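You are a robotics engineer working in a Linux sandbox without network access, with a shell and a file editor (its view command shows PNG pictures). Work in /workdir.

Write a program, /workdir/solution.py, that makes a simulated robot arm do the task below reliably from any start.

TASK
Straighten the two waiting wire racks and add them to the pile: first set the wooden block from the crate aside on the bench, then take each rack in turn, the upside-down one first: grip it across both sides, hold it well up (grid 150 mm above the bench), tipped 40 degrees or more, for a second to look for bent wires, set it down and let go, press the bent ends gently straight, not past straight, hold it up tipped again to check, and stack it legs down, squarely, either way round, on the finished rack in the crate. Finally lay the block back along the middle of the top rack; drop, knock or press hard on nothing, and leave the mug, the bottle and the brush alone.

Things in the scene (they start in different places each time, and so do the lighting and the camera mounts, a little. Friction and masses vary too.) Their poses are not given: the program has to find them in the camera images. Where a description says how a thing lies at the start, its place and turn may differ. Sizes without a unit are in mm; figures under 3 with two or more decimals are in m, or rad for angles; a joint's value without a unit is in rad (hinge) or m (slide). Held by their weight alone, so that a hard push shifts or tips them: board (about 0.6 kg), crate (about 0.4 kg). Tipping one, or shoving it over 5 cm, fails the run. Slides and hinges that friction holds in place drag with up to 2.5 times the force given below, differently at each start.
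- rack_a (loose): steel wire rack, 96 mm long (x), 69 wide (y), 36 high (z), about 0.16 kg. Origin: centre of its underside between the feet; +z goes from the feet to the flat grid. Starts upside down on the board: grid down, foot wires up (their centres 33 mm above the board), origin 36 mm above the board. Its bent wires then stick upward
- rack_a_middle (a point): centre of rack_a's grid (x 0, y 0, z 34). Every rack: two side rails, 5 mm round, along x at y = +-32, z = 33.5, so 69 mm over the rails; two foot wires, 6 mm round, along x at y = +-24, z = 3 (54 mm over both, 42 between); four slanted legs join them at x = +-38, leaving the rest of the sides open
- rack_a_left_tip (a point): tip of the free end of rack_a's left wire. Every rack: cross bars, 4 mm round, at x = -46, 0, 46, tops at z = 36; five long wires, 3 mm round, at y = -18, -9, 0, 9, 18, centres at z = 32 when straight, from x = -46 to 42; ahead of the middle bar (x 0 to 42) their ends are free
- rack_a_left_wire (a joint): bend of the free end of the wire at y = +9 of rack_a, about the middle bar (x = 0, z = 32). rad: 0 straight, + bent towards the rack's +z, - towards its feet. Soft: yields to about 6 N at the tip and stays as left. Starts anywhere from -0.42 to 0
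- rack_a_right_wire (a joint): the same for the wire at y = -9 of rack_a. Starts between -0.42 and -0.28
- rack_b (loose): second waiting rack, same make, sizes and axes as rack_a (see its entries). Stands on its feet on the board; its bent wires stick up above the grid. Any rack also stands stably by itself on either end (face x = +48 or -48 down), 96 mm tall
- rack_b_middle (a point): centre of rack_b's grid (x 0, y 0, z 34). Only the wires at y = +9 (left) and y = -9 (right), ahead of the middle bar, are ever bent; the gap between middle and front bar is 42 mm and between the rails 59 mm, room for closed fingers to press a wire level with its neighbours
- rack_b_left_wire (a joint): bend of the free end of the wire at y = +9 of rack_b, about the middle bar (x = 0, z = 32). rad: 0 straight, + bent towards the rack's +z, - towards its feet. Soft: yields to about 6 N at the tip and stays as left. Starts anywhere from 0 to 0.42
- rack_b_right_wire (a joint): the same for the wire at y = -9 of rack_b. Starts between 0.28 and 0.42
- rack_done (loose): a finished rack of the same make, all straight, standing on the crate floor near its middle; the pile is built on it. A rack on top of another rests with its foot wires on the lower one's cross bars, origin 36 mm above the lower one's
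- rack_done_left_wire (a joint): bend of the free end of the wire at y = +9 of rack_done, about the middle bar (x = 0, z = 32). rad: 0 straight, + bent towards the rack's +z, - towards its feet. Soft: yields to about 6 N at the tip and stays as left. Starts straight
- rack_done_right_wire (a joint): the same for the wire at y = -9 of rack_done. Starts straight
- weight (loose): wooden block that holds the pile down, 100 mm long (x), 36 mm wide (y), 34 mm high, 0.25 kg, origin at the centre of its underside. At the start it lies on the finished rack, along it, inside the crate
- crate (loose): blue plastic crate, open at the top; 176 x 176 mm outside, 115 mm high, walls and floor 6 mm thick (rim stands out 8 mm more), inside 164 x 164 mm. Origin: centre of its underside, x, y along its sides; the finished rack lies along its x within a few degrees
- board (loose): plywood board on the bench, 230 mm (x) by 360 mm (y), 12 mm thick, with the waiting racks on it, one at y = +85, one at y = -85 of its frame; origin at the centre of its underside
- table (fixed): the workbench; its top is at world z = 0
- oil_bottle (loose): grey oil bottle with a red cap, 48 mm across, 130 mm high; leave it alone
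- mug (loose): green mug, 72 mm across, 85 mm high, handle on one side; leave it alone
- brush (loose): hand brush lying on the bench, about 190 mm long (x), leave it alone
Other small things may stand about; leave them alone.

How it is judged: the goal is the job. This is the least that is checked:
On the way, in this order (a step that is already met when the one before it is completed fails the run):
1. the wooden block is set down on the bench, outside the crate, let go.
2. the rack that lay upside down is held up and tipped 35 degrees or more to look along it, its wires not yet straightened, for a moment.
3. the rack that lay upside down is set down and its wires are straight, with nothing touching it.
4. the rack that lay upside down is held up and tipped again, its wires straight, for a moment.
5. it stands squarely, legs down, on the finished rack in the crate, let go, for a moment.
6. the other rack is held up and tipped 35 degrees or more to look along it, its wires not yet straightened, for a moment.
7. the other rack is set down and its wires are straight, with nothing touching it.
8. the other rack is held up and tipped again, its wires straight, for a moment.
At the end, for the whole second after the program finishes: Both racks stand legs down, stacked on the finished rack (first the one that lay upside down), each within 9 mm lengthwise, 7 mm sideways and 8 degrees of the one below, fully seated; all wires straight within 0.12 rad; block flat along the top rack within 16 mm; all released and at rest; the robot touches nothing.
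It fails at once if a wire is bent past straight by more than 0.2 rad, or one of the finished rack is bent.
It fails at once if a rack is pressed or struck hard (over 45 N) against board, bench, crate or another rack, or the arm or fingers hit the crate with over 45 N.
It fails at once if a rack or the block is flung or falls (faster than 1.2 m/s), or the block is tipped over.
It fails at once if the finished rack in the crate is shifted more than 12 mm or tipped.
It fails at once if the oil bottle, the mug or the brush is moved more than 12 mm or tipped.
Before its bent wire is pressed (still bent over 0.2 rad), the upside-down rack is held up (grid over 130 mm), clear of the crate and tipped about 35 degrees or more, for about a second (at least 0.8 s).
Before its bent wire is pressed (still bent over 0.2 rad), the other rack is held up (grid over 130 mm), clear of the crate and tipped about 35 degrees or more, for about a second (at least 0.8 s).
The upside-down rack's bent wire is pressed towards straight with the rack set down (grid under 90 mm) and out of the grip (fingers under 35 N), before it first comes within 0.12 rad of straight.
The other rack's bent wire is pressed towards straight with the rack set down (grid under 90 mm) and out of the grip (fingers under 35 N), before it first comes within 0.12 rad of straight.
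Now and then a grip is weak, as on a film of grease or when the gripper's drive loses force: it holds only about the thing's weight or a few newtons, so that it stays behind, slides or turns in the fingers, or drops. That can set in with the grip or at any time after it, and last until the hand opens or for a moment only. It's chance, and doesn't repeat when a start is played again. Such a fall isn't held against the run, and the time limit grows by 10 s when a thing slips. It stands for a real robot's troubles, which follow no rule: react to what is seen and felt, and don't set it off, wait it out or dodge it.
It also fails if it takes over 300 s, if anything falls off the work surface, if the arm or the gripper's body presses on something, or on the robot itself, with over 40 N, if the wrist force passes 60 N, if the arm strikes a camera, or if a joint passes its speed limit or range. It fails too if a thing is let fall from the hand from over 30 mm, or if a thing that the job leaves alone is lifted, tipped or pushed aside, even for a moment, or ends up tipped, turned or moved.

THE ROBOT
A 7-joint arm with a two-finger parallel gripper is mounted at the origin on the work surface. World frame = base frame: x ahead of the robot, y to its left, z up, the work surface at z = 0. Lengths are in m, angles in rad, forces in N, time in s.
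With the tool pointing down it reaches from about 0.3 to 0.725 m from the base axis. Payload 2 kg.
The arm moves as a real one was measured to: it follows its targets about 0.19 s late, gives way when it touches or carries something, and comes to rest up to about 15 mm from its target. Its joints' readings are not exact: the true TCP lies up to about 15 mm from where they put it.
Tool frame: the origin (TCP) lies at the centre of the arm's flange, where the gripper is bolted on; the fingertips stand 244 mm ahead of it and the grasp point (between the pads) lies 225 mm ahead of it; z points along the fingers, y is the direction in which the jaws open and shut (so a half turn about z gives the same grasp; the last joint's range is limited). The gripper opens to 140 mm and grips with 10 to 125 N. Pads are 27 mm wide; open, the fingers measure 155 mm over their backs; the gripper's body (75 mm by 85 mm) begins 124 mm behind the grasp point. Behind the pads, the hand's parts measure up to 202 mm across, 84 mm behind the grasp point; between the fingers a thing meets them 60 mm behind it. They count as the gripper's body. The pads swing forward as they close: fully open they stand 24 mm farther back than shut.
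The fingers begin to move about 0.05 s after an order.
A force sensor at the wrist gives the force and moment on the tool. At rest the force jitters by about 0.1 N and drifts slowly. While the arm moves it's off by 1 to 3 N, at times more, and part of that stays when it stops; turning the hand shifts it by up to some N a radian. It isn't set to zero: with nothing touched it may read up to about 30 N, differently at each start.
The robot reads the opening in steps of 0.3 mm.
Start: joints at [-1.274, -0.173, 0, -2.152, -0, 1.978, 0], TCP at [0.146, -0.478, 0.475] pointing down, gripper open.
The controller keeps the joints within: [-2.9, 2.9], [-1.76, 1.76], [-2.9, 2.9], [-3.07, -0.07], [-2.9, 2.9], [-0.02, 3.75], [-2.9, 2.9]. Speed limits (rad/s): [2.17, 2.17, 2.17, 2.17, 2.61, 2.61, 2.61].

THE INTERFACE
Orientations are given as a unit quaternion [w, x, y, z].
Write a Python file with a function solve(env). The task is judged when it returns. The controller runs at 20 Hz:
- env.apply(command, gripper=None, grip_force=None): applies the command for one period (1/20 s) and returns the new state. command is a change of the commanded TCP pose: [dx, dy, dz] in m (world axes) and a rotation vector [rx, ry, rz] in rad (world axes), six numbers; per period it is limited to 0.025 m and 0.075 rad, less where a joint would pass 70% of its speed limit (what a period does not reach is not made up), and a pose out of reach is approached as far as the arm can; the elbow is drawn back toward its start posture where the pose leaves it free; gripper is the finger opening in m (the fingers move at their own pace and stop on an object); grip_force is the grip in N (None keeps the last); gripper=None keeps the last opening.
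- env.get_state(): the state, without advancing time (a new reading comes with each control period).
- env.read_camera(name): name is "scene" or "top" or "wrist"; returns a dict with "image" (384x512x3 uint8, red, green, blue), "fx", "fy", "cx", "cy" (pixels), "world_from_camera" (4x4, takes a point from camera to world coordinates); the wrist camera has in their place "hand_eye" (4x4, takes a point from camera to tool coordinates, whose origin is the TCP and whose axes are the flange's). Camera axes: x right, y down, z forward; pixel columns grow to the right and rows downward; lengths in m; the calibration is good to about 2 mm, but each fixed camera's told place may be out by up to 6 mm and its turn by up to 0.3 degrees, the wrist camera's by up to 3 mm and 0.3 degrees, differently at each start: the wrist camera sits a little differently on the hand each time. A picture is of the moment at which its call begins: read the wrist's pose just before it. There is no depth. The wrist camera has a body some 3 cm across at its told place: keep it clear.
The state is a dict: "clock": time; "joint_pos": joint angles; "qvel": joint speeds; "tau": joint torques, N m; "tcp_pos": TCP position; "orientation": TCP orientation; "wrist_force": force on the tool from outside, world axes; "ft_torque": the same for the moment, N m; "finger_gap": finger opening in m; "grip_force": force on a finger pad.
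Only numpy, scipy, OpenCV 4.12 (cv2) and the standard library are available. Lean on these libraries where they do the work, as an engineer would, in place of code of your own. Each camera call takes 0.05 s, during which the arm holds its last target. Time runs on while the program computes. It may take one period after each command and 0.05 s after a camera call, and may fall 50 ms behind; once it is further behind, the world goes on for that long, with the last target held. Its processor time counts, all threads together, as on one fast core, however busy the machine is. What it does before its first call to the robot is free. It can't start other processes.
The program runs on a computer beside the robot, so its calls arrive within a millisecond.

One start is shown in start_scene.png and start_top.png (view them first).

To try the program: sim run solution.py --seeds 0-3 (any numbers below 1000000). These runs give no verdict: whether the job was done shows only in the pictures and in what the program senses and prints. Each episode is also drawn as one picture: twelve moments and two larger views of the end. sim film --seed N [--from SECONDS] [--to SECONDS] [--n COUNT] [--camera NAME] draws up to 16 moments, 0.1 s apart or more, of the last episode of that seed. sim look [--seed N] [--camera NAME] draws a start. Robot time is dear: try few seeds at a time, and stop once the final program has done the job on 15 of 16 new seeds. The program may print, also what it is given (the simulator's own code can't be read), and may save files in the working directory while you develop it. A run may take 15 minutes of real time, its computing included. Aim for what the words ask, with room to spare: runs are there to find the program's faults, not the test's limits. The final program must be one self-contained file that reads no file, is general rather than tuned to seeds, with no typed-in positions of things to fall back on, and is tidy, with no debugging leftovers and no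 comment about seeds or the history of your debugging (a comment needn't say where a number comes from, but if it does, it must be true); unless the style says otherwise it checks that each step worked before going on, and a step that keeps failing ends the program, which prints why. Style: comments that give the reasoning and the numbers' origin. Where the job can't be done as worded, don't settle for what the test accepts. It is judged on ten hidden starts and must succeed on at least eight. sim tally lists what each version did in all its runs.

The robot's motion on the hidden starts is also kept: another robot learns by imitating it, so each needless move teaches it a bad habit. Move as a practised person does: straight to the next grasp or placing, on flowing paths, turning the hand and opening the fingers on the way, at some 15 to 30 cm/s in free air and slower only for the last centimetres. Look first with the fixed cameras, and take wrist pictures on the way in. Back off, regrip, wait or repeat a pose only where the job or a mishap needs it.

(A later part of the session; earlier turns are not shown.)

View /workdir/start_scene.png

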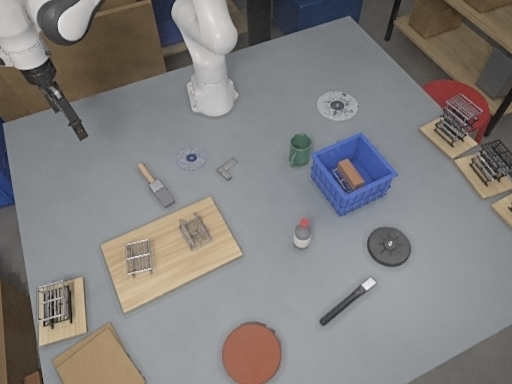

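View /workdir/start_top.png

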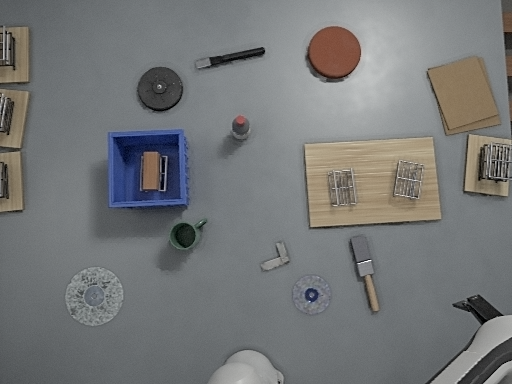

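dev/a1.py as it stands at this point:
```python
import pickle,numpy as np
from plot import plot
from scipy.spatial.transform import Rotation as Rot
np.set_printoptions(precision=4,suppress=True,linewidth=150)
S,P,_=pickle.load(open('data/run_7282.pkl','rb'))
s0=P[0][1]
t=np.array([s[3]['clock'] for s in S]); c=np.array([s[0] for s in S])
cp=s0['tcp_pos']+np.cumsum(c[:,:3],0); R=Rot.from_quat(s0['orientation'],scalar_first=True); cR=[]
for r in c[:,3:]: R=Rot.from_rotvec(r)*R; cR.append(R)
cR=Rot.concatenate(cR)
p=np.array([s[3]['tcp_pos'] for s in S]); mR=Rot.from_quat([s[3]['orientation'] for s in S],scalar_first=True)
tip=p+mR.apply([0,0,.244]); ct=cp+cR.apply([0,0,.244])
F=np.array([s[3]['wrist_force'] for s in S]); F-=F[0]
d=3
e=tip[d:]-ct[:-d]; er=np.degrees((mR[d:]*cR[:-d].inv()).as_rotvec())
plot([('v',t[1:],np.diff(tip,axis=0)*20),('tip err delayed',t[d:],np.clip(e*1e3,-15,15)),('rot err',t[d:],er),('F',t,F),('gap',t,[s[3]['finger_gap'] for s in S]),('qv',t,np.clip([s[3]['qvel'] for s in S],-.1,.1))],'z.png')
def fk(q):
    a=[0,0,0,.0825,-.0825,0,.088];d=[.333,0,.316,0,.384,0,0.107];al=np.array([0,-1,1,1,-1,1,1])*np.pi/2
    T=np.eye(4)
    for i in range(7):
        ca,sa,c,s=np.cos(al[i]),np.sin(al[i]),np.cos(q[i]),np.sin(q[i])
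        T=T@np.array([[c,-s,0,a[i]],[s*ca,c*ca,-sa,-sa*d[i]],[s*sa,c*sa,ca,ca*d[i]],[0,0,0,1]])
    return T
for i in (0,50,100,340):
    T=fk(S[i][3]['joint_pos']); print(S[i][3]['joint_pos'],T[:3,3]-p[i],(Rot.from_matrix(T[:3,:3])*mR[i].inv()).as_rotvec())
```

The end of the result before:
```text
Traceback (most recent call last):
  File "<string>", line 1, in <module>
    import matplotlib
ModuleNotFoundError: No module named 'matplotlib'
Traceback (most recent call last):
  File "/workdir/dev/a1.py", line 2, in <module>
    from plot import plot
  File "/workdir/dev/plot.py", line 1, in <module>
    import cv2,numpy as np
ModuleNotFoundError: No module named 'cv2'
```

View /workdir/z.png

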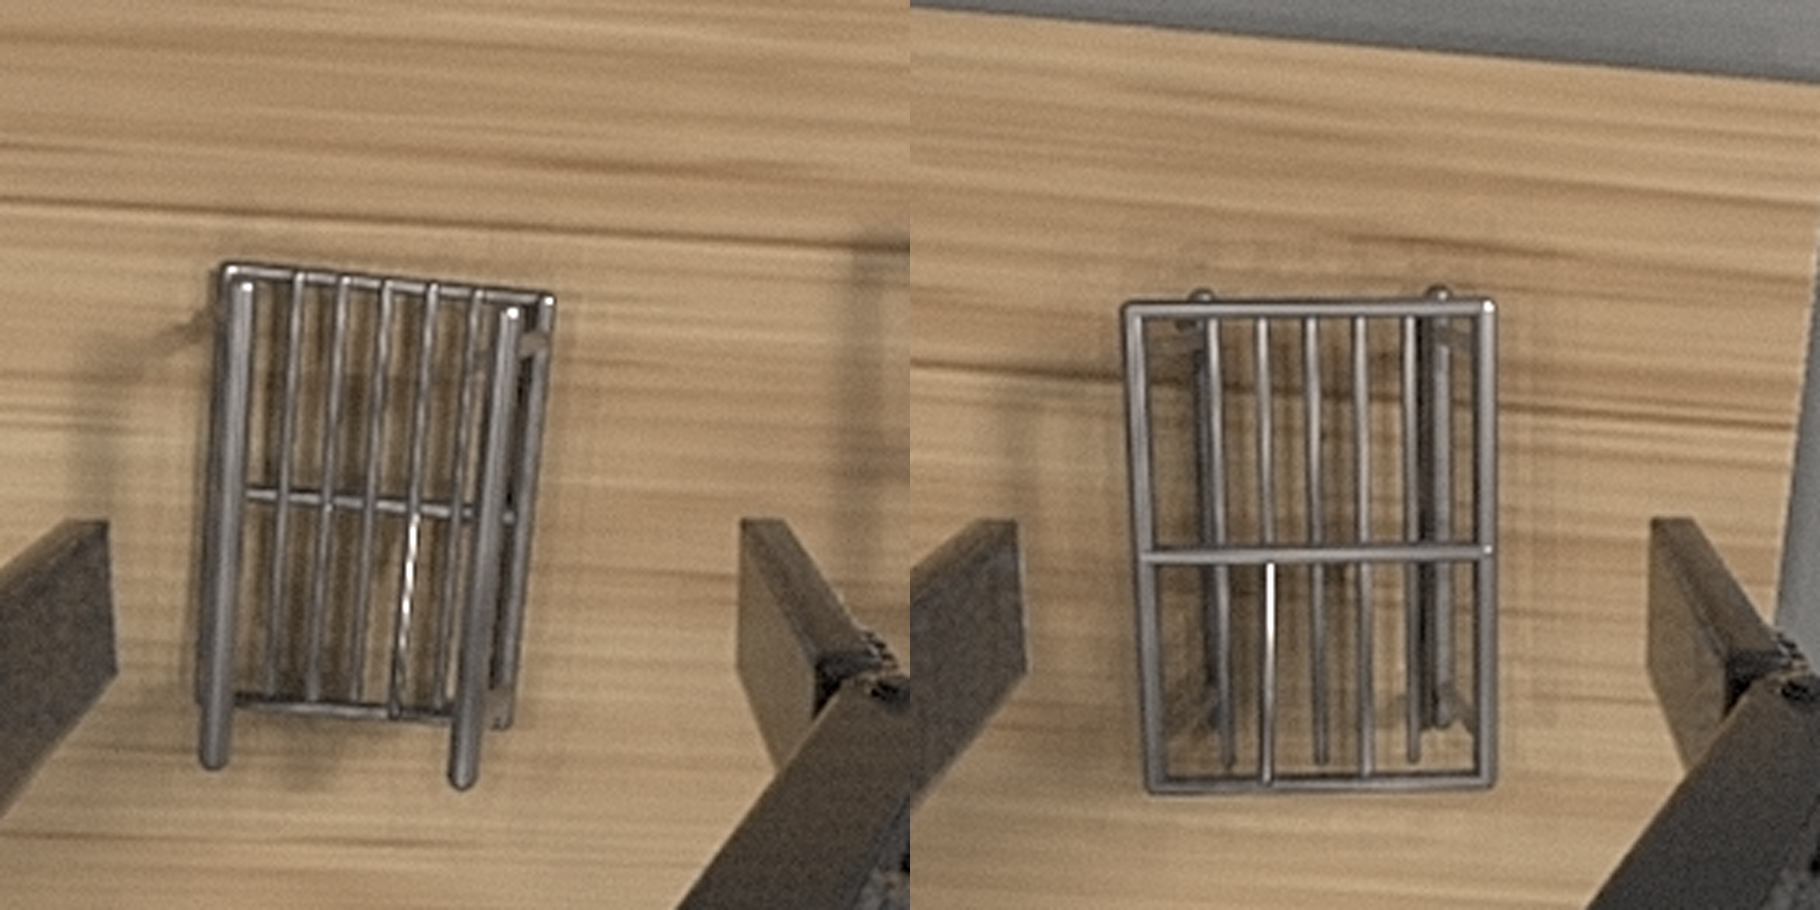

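```bash
cd /workdir; python3 dev/a1.py
```

View /workdir/z.png

```text
[-1.274  -0.1742  0.0002 -2.151   0.      1.9786 -0.    ] [ 0. -0. -0.] [-0.  0. -0.]
[-0.8251  0.303   0.1804 -1.7821 -0.057   2.0766 -0.6133] [-0.  0. -0.] [-0.  0.  0.]
[-0.5862  0.0192  0.1364 -2.1316 -0.0161  2.1631 -0.4618] [ 0. -0. -0.] [-0.  0. -0.]
[ 0.3207  0.2769  0.2554 -1.8749 -0.0713  2.1249  0.9776] [-0. -0. -0.] [-0. -0.  0.]
```

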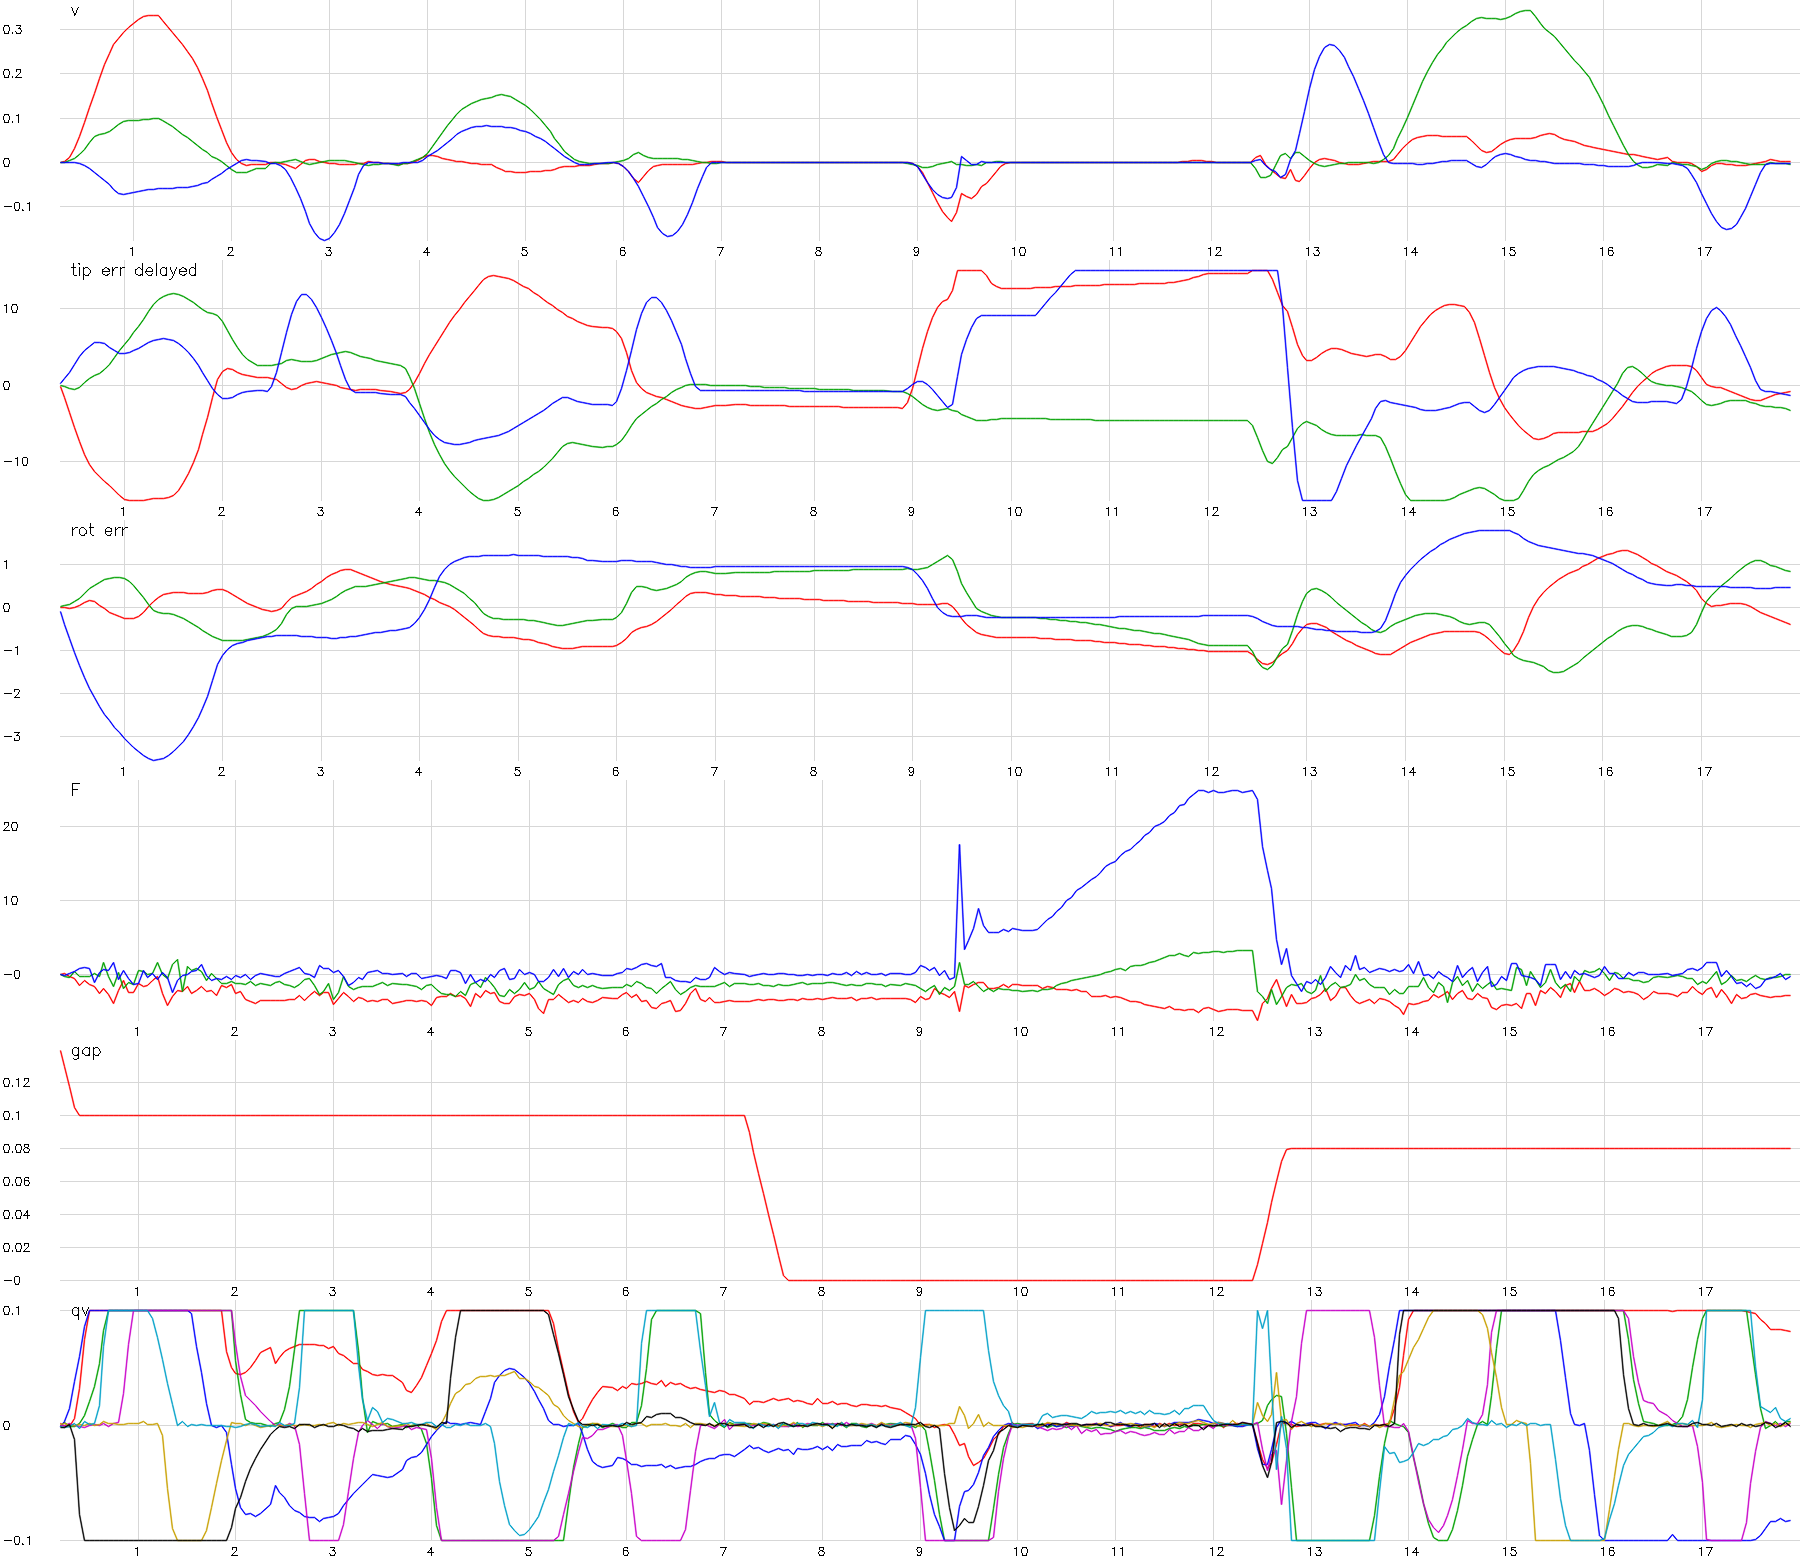

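```bash
cd /workdir; cat > dev/a2.py <<'E'
import cv2,numpy as np,pickle
S,P,_=pickle.load(open('data/run_7282.pkl','rb'))
W=[r['image'] for n,s,r in P if n=='wrist'][1:]
rows=[]
crops=[W[1][110:300,130:290],W[3][120:310,135:295],W[8][120:310,165:325],cv2.resize(P[0][2]['image'][150:240,305:425],(253,190),interpolation=cv2.INTER_CUBIC)]
for f in (lambda c:c[:,:,::-1],lambda c:cv2.cvtColor(np.clip(128+200*np.log((c[...,0]+8.)/(c[...,2]+8.)),0,255).astype(np.uint8),cv2.COLOR_GRAY2BGR),lambda c:cv2.cvtColor(np.clip(128+1.5*(c[...,0]*1.-c[...,2]),0,255).astype(np.uint8),cv2.COLOR_GRAY2BGR)):
    rows.append(np.hstack([f(c) for c in crops]))
cv2.imwrite('z.png',cv2.resize(np.vstack(rows),None,fx=2.6,fy=2.6,interpolation=cv2.INTER_CUBIC))
E
python3 dev/a2.py
cat > dev/kin.py <<'E'
import numpy as np
from scipy.spatial.transform import Rotation as Rot
np.set_printoptions(precision=2,suppress=True,linewidth=170)
Q0=np.array([-1.274,-0.173,0,-2.152,0,1.978,0])
LO=np.array([-2.9,-1.76,-2.9,-3.07,-2.9,-.02,-2.9]);HI=np.array([2.9,1.76,2.9,-.07,2.9,3.75,2.9])
def fk(q):
    a=[0,0,0,.0825,-.0825,0,.088];d=[.333,0,.316,0,.384,0,0.107];al=np.array([0,-1,1,1,-1,1,1])*np.pi/2
    T=np.eye(4);Ts=[]
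    for i in range(7):
        ca,sa,c,s=np.cos(al[i]),np.sin(al[i]),np.cos(q[i]),np.sin(q[i])
        T=T@np.array([[c,-s,0,a[i]],[s*ca,c*ca,-sa,-sa*d[i]],[s*sa,c*sa,ca,ca*d[i]],[0,0,0,1]]);Ts.append(T)
    J=np.array([np.r_[np.cross(t[:3,2],T[:3,3]-t[:3,3]),t[:3,2]] for t in Ts]).T
    return T,J,Ts
def hand(h,t): return Rot.from_euler('ZYX',[h,-t,np.pi])
def path(q,a,b,n=40):
    mx=0
    for i in range(1,n+1):
        x=a+(b-a)*i/n; R=hand(x[3],x[4]); p=x[:3]-R.apply([0,0,.225]); q0=q.copy()
        for k in range(3):
            T,J,Ts=fk(q); e=np.r_[p-T[:3,3],(R*Rot.from_matrix(T[:3,:3]).inv()).as_rotvec()]
            Ji=J.T@np.linalg.inv(J@J.T+1e-4*np.eye(6)); q=np.clip(q+Ji@e+(k==0)*.02*(np.eye(7)-np.linalg.pinv(J)@J)@(Q0-q),LO,HI)
        mx=max(mx,abs(q-q0).max()*n)
    return q,mx,np.linalg.norm(e),Ts
if __name__=='__main__':
  r=np.radians
  for pos in ([.45,-.2],[.58,-.22],[.45,-.43],[.57,-.44]):
    for off in (-90,-110):
        az=np.arctan2(pos[1],pos[0]);h=az+r(off);print(pos,off)
        W=[[.146,-.478,.25,-1.274,0],[.52,.33,.2,0,0],[*pos,.05,0,0],[*pos,.19,h/2,r(48)],[*pos,.05,h,0],[*pos,.045,h,r(-45)],[*pos,.19,h,0],[*pos,.07,h,r(45)],[*pos,.07,h,r(-70)],[*pos,.2,h,-.3],[.52,.33,.2,0,r(20)],[.52,.33,.07,0,r(20)]]
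        W=np.array(W,float);q=Q0
        for a,b in zip(W,W[1:]):
            q,mx,e,Ts=path(q,a,b);print('  ',b,q,'%.2f %.4f'%(mx,e),Ts[5][:3,3],Ts[3][:3,3])
E
python3 dev/kin.py
```

View /workdir/z.png

```text
[0.45, -0.2] -90
   [0.52 0.33 0.2  0.   0.  ] [-0.38  0.39  1.07 -1.8  -0.37  1.97  0.81] 5.68 0.0000 [0.46 0.27 0.53] [0.17 0.01 0.61]
   [ 0.45 -0.2   0.05  0.    0.  ] [-0.96  0.1   0.54 -2.42 -0.08  2.5  -0.36] 1.79 0.0000 [ 0.37 -0.17  0.38] [ 0.09 -0.06  0.64]
   [ 0.45 -0.2   0.19 -0.99  0.84] [-1.16 -0.83  1.24 -2.94  0.43  3.04  0.7 ] 1.85 0.0000 [0.24 0.01 0.36] [-0.01  0.23  0.57]
   [ 0.45 -0.2   0.05 -1.99  0.  ] [-2.18 -0.45  1.78 -2.38  0.65  2.37  1.11] 1.59 0.0000 [ 0.39 -0.13  0.38] [0.15 0.08 0.61]
   [ 0.45 -0.2   0.04 -1.99 -0.79] [-2.9  -0.77  2.   -2.11  1.28  1.52  0.39] 1.56 0.0371 [ 0.36 -0.34  0.34] [ 0.25 -0.01  0.54]
   [ 0.45 -0.2   0.19 -1.99  0.  ] [-1.92 -0.79  1.3  -2.22  0.79  1.85  0.98] 1.28 0.0000 [ 0.4  -0.13  0.52] [0.15 0.17 0.57]
   [ 0.45 -0.2   0.07 -1.99  0.79] [-1.85 -1.25  1.76 -2.19  0.57  2.1   1.52] 0.68 0.0000 [0.47 0.05 0.3 ] [0.16 0.27 0.42]
   [ 0.45 -0.2   0.07 -1.99 -1.22] [-2.9  -1.31  1.88 -1.91  1.66  0.74  0.24] 3.99 0.2466 [ 0.39 -0.36  0.26] [ 0.32 -0.    0.4 ]
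   [ 0.45 -0.2   0.2  -1.99 -0.3 ] [-2.24 -0.99  1.28 -2.15  1.12  1.44  0.69] 1.96 0.0000 [ 0.39 -0.21  0.54] [0.22 0.15 0.53]
   [0.52 0.33 0.2  0.   0.35] [-1.01 -0.83  1.48 -2.15  0.86  2.24  0.07] 1.84 0.0000 [0.32 0.32 0.48] [-0.05  0.24  0.55]
   [0.52 0.33 0.07 0.   0.35] [-1.23 -0.72  1.89 -2.24  0.89  2.6   0.08] 0.45 0.0000 [0.32 0.32 0.35] [-0.    0.24  0.55]
[0.45, -0.2] -110
   [0.52 0.33 0.2  0.   0.  ] [-0.38  0.39  1.07 -1.8  -0.37  1.97  0.81] 5.68 0.0000 [0.46 0.27 0.53] [0.17 0.01 0.61]
   [ 0.45 -0.2   0.05  0.    0.  ] [-0.96  0.1   0.54 -2.42 -0.08  2.5  -0.36] 1.79 0.0000 [ 0.37 -0.17  0.38] [ 0.09 -0.06  0.64]
   [ 0.45 -0.2   0.19 -1.17  0.84] [-1.23 -0.92  1.31 -2.83  0.32  2.84  0.97] 2.07 0.0000 [0.27 0.03 0.37] [-0.    0.25  0.54]
   [ 0.45 -0.2   0.05 -2.34  0.  ] [-2.15 -0.56  1.73 -2.37  0.78  2.3   1.38] 1.49 0.0000 [ 0.4  -0.13  0.38] [0.17 0.11 0.59]
   [ 0.45 -0.2   0.04 -2.34 -0.79] [-2.8  -0.57  1.94 -2.38  1.42  1.78  0.53] 1.10 0.0000 [ 0.29 -0.3   0.33] [ 0.21 -0.01  0.58]
   [ 0.45 -0.2   0.19 -2.34  0.  ] [-1.89 -0.71  1.29 -2.23  0.72  1.9   1.38] 1.64 0.0000 [ 0.4  -0.13  0.52] [0.13 0.15 0.59]
   [ 0.45 -0.2   0.07 -2.34  0.79] [-2.09 -1.25  1.79 -1.91  0.52  1.8   1.78] 0.74 0.0000 [0.54 0.02 0.32] [0.22 0.23 0.41]
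   [ 0.45 -0.2   0.07 -2.34 -1.22] [-2.9  -1.05  1.95 -2.27  1.73  1.    0.32] 4.51 0.1756 [ 0.29 -0.34  0.26] [ 0.3  -0.01  0.47]
   [ 0.45 -0.2   0.2  -2.34 -0.3 ] [-2.05 -0.84  1.22 -2.28  1.07  1.67  1.07] 1.95 0.0000 [ 0.35 -0.19  0.53] [0.17 0.16 0.57]
   [0.52 0.33 0.2  0.   0.35] [-0.98 -0.66  1.5  -2.17  0.67  2.34  0.19] 1.51 0.0000 [0.33 0.31 0.48] [-0.04  0.2   0.59]
   [0.52 0.33 0.07 0.   0.35] [-1.27 -0.63  1.94 -2.25  0.77  2.66  0.15] 0.47 0.0000 [0.32 0.32 0.35] [0.01 0.22 0.57]
[0.58, -0.22] -90
   [0.52 0.33 0.2  0.   0.  ] [-0.38  0.39  1.07 -1.8  -0.37  1.97  0.81] 5.68 0.0000 [0.46 0.27 0.53] [0.17 0.01 0.61]
   [ 0.58 -0.22  0.05  0.    0.  ] [-0.87  0.46  0.54 -1.93 -0.32  2.31 -0.16] 1.34 0.0000 [ 0.49 -0.21  0.38] [ 0.17 -0.13  0.58]
   [ 0.58 -0.22  0.19 -0.97  0.84] [-0.7  -0.06  0.48 -2.42 -1.39  2.62  1.94] 4.31 0.0000 [ 0.38 -0.08  0.44] [ 0.07 -0.01  0.65]
   [ 0.58 -0.22  0.05 -1.93  0.  ] [-0.72  0.43  0.38 -1.94 -0.22  2.33  1.71] 2.03 0.0000 [ 0.49 -0.2   0.38] [ 0.17 -0.11  0.59]
   [ 0.58 -0.22  0.04 -1.93 -0.79] [-1.05  0.7   0.43 -1.72  0.53  2.03  0.93] 1.02 0.0000 [ 0.44 -0.38  0.32] [ 0.16 -0.21  0.53]
   [ 0.58 -0.22  0.19 -1.93  0.  ] [-0.61  0.24  0.27 -1.81 -0.07  2.04  1.62] 0.83 0.0000 [ 0.5  -0.19  0.52] [ 0.14 -0.07  0.62]
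   [ 0.58 -0.22  0.07 -1.93  0.79] [-0.12  0.61  0.11 -1.69 -0.83  1.85  2.34] 0.93 0.0000 [ 0.59 -0.02  0.35] [ 0.25 -0.02  0.54]
   [ 0.58 -0.22  0.07 -1.93 -1.22] [-1.16  0.98  0.44 -1.45  0.69  1.68  0.81] 2.41 0.0000 [ 0.42 -0.47  0.24] [ 0.15 -0.26  0.45]
   [ 0.58 -0.22  0.2  -1.93 -0.3 ] [-0.78  0.26  0.3  -1.77  0.24  1.98  1.35] 1.09 0.0000 [ 0.47 -0.26  0.52] [ 0.13 -0.09  0.62]
   [0.52 0.33 0.2  0.   0.35] [-0.27 -0.01  0.9  -2.2  -0.31  2.45  0.86] 0.93 0.0000 [0.35 0.26 0.49] [0.06 0.05 0.65]
   [0.52 0.33 0.07 0.   0.35] [-0.08  0.29  0.69 -2.25 -0.82  2.63  1.26] 0.55 0.0000 [0.38 0.25 0.37] [0.15 0.04 0.62]
[0.58, -0.22] -110
   [0.52 0.33 0.2  0.   0.  ] [-0.38  0.39  1.07 -1.8  -0.37  1.97  0.81] 5.68 0.0000 [0.46 0.27 0.53] [0.17 0.01 0.61]
   [ 0.58 -0.22  0.05  0.    0.  ] [-0.87  0.46  0.54 -1.93 -0.32  2.31 -0.16] 1.34 0.0000 [ 0.49 -0.21  0.38] [ 0.17 -0.13  0.58]
   [ 0.58 -0.22  0.19 -1.14  0.84] [-0.61  0.01  0.48 -2.34 -1.26  2.41  1.99] 3.99 0.0000 [ 0.41 -0.05  0.44] [ 0.08 -0.01  0.65]
   [ 0.58 -0.22  0.05 -2.28  0.  ] [-0.67  0.42  0.33 -1.94 -0.19  2.33  2.04] 1.60 0.0000 [ 0.49 -0.2   0.38] [ 0.17 -0.1   0.59]
   [ 0.58 -0.22  0.04 -2.28 -0.79] [-1.13  0.53  0.49 -2.04  0.81  2.34  0.96] 1.22 0.0000 [ 0.4  -0.32  0.32] [ 0.13 -0.18  0.57]
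   [ 0.58 -0.22  0.19 -2.28  0.  ] [-0.61  0.24  0.27 -1.81 -0.07  2.04  1.97] 1.15 0.0000 [ 0.5  -0.19  0.52] [ 0.14 -0.07  0.62]
   [ 0.58 -0.22  0.07 -2.28  0.79] [-0.08  0.84  0.03 -1.29 -0.61  1.57  2.41] 0.90 0.0000 [ 0.66 -0.04  0.35] [ 0.29 -0.02  0.48]
   [ 0.58 -0.22  0.07 -2.28 -1.22] [-1.23  0.72  0.43 -1.91  1.05  1.99  0.66] 2.89 0.0000 [ 0.35 -0.4   0.25] [ 0.12 -0.24  0.52]
   [ 0.58 -0.22  0.2  -2.28 -0.3 ] [-0.8   0.17  0.33 -1.92  0.28  2.14  1.65] 1.21 0.0000 [ 0.44 -0.24  0.51] [ 0.11 -0.07  0.63]
   [0.52 0.33 0.2  0.   0.35] [-0.27 -0.01  0.91 -2.2  -0.31  2.45  0.86] 1.09 0.0000 [0.35 0.26 0.49] [0.06 0.05 0.65]
   [0.52 0.33 0.07 0.   0.35] [-0.08  0.29  0.69 -2.25 -0.82  2.63  1.26] 0.55 0.0000 [0.38 0.25 0.37] [0.15 0.04 0.62]
[0.45, -0.43] -90
   [0.52 0.33 0.2  0.   0.  ] [-0.38  0.39  1.07 -1.8  -0.37  1.97  0.81] 5.68 0.0000 [0.46 0.27 0.53] [0.17 0.01 0.61]
   [ 0.45 -0.43  0.05  0.    0.  ] [-1.11  0.44  0.38 -1.93 -0.22  2.33 -0.62] 2.65 0.0000 [ 0.38 -0.38  0.38] [ 0.12 -0.17  0.59]
   [ 0.45 -0.43  0.19 -1.17  0.84] [-1.08 -0.09  0.34 -2.45 -1.62  2.85  1.94] 9.65 0.0000 [ 0.29 -0.26  0.44] [ 0.05 -0.03  0.65]
   [ 0.45 -0.43  0.05 -2.33  0.  ] [-1.    0.42  0.26 -1.93 -0.14  2.33  1.66] 3.35 0.0000 [ 0.38 -0.38  0.38] [ 0.13 -0.16  0.59]
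   [ 0.45 -0.43  0.04 -2.33 -0.79] [-1.34  0.68  0.29 -1.7   0.62  1.99  0.89] 1.05 0.0000 [ 0.27 -0.52  0.32] [ 0.08 -0.25  0.53]
   [ 0.45 -0.43  0.19 -2.33  0.  ] [-0.87  0.24  0.12 -1.8  -0.03  2.04  1.59] 0.86 0.0000 [ 0.39 -0.37  0.52] [ 0.11 -0.11  0.62]
   [ 0.45 -0.43  0.07 -2.33  0.79] [-0.4   0.62 -0.04 -1.69 -0.76  1.89  2.31] 0.90 0.0000 [ 0.54 -0.25  0.35] [ 0.23 -0.1   0.54]
   [ 0.45 -0.43  0.07 -2.33 -1.22] [-1.46  0.95  0.3  -1.43  0.79  1.62  0.77] 2.43 0.0000 [ 0.2  -0.6   0.24] [ 0.06 -0.3   0.45]
   [ 0.45 -0.43  0.2  -2.33 -0.3 ] [-1.04  0.26  0.15 -1.76  0.28  1.97  1.33] 1.07 0.0000 [ 0.33 -0.43  0.52] [ 0.09 -0.13  0.62]
   [0.52 0.33 0.2  0.   0.35] [-0.42 -0.02  1.05 -2.2  -0.31  2.46  0.85] 2.43 0.0000 [0.35 0.26 0.49] [0.06 0.05 0.65]
   [0.52 0.33 0.07 0.   0.35] [-0.11  0.3   0.73 -2.25 -0.84  2.63  1.27] 0.62 0.0000 [0.38 0.25 0.37] [0.16 0.04 0.62]
[0.45, -0.43] -110
   [0.52 0.33 0.2  0.   0.  ] [-0.38  0.39  1.07 -1.8  -0.37  1.97  0.81] 5.68 0.0000 [0.46 0.27 0.53] [0.17 0.01 0.61]
   [ 0.45 -0.43  0.05  0.    0.  ] [-1.11  0.44  0.38 -1.93 -0.22  2.33 -0.62] 2.65 0.0000 [ 0.38 -0.38  0.38] [ 0.12 -0.17  0.59]
   [ 0.45 -0.43  0.19 -1.34  0.84] [-0.95 -0.06  0.32 -2.42 -1.42  2.64  1.94] 7.16 0.0000 [ 0.32 -0.23  0.44] [ 0.06 -0.03  0.65]
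   [ 0.45 -0.43  0.05 -2.68  0.  ] [-0.95  0.42  0.19 -1.93 -0.11  2.34  1.99] 2.50 0.0000 [ 0.38 -0.37  0.38] [ 0.13 -0.15  0.59]
   [ 0.45 -0.43  0.04 -2.68 -0.79] [-1.37  0.5   0.32 -2.02  0.9   2.29  0.91] 1.22 0.0000 [ 0.24 -0.45  0.32] [ 0.07 -0.21  0.57]
   [ 0.45 -0.43  0.19 -2.68  0.  ] [-0.86  0.24  0.11 -1.8  -0.03  2.04  1.94] 1.17 0.0000 [ 0.39 -0.37  0.52] [ 0.11 -0.11  0.62]
   [ 0.45 -0.43  0.07 -2.68  0.79] [-0.39  0.85 -0.1  -1.28 -0.53  1.6   2.37] 0.92 0.0000 [ 0.59 -0.29  0.35] [ 0.27 -0.12  0.48]
   [ 0.45 -0.43  0.07 -2.68 -1.22] [-1.48  0.69  0.26 -1.9   1.14  1.91  0.63] 2.86 0.0000 [ 0.17 -0.51  0.25] [ 0.04 -0.26  0.53]
   [ 0.45 -0.43  0.2  -2.68 -0.3 ] [-1.04  0.17  0.15 -1.92  0.32  2.13  1.63] 1.22 0.0000 [ 0.32 -0.4   0.52] [ 0.08 -0.11  0.63]
   [0.52 0.33 0.2  0.   0.35] [-0.4  -0.02  1.04 -2.2  -0.31  2.46  0.85] 2.11 0.0000 [0.35 0.26 0.49] [0.06 0.05 0.65]
   [0.52 0.33 0.07 0.   0.35] [-0.11  0.29  0.72 -2.25 -0.84  2.63  1.27] 0.61 0.0000 [0.38 0.25 0.37] [0.16 0.04 0.62]
[0.57, -0.44] -90
   [0.52 0.33 0.2  0.   0.  ] [-0.38  0.39  1.07 -1.8  -0.37  1.97  0.81] 5.68 0.0000 [0.46 0.27 0.53] [0.17 0.01 0.61]
   [ 0.57 -0.44  0.05  0.    0.  ] [-0.98  0.74  0.42 -1.45 -0.33  2.12 -0.48] 2.81 0.0000 [ 0.49 -0.4   0.38] [ 0.18 -0.2   0.52]
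   [ 0.57 -0.44  0.19 -1.11  0.84] [-0.21  0.19 -0.41 -2.15 -1.39  2.83  1.78] 5.18 0.0000 [ 0.39 -0.27  0.43] [ 0.12 -0.06  0.63]
   [ 0.57 -0.44  0.05 -2.23  0.  ] [-0.64  0.69 -0.02 -1.46  0.02  2.15  1.56] 3.09 0.0000 [ 0.5  -0.39  0.38] [ 0.21 -0.16  0.52]
   [ 0.57 -0.44  0.04 -2.23 -0.79] [-1.11  0.98  0.24 -1.17  0.57  1.83  1.05] 0.70 0.0000 [ 0.39 -0.55  0.31] [ 0.15 -0.27  0.44]
   [ 0.57 -0.44  0.19 -2.23  0.  ] [-0.66  0.57 -0.   -1.29  0.    1.86  1.57] 0.80 0.0000 [ 0.5  -0.39  0.52] [ 0.19 -0.15  0.55]
   [ 0.57 -0.44  0.07 -2.23  0.79] [-0.2   0.94 -0.25 -1.18 -0.56  1.81  2.07] 0.72 0.0000 [ 0.63 -0.23  0.33] [ 0.29 -0.08  0.46]
   [ 0.57 -0.44  0.07 -2.23 -1.22] [-1.22  1.4   0.39 -0.63  0.7   1.44  1.07] 4.91 0.0002 [ 0.33 -0.63  0.22] [ 0.14 -0.29  0.31]
   [ 0.57 -0.44  0.2  -2.23 -0.3 ] [-0.87  0.6   0.12 -1.24  0.24  1.81  1.4 ] 3.00 0.0000 [ 0.45 -0.45  0.52] [ 0.17 -0.18  0.55]
   [0.52 0.33 0.2  0.   0.35] [-0.25 -0.01  0.89 -2.2  -0.31  2.45  0.86] 2.54 0.0000 [0.35 0.26 0.49] [0.06 0.05 0.65]
   [0.52 0.33 0.07 0.   0.35] [-0.08  0.29  0.69 -2.25 -0.82  2.63  1.26] 0.55 0.0000 [0.38 0.25 0.37] [0.15 0.04 0.62]
[0.57, -0.44] -110
   [0.52 0.33 0.2  0.   0.  ] [-0.38  0.39  1.07 -1.8  -0.37  1.97  0.81] 5.68 0.0000 [0.46 0.27 0.53] [0.17 0.01 0.61]
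   [ 0.57 -0.44  0.05  0.    0.  ] [-0.98  0.74  0.42 -1.45 -0.33  2.12 -0.48] 2.81 0.0000 [ 0.49 -0.4   0.38] [ 0.18 -0.2   0.52]
   [ 0.57 -0.44  0.19 -1.29  0.84] [-0.3   0.22 -0.24 -2.1  -1.26  2.61  1.82] 4.55 0.0000 [ 0.42 -0.24  0.43] [ 0.13 -0.06  0.62]
   [ 0.57 -0.44  0.05 -2.58  0.  ] [-0.64  0.69 -0.02 -1.46  0.02  2.15  1.91] 2.43 0.0000 [ 0.5  -0.39  0.38] [ 0.21 -0.16  0.52]
   [ 0.57 -0.44  0.04 -2.58 -0.79] [-1.16  0.73  0.29 -1.64  0.79  2.23  1.09] 0.89 0.0000 [ 0.35 -0.48  0.31] [ 0.13 -0.24  0.52]
   [ 0.57 -0.44  0.19 -2.58  0.  ] [-0.63  0.57 -0.03 -1.29  0.02  1.86  1.91] 0.95 0.0000 [ 0.5  -0.39  0.52] [ 0.19 -0.14  0.55]
   [ 0.57 -0.44  0.07 -2.58  0.79] [-0.43  1.69 -0.6  -0.07 -0.02  1.02  2.05] 25.22 0.0542 [ 0.67 -0.25  0.34] [ 0.31 -0.1   0.36]
   [ 0.57 -0.44  0.07 -2.58 -1.22] [-0.87  1.76  0.27 -0.07  1.04  1.13  1.94] 26.82 0.8837 [ 0.45 -0.52  0.17] [ 0.21 -0.21  0.2 ]
   [ 0.57 -0.44  0.2  -2.58 -0.3 ] [-0.91  1.76 -0.05 -0.07  0.73  0.54  2.36] 1.01 1.4840 [ 0.43 -0.54  0.17] [ 0.18 -0.23  0.19]
   [0.52 0.33 0.2  0.   0.35] [-2.9  -1.76  2.9  -0.07  2.9   3.75 -2.9 ] 232.00 0.7379 [0.67 0.16 0.17] [0.29 0.05 0.19]
   [0.52 0.33 0.07 0.   0.35] [-2.9  -1.76  2.9  -0.07  2.9   3.75 -2.9 ] 0.00 0.6839 [0.67 0.16 0.17] [0.29 0.05 0.19]
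```

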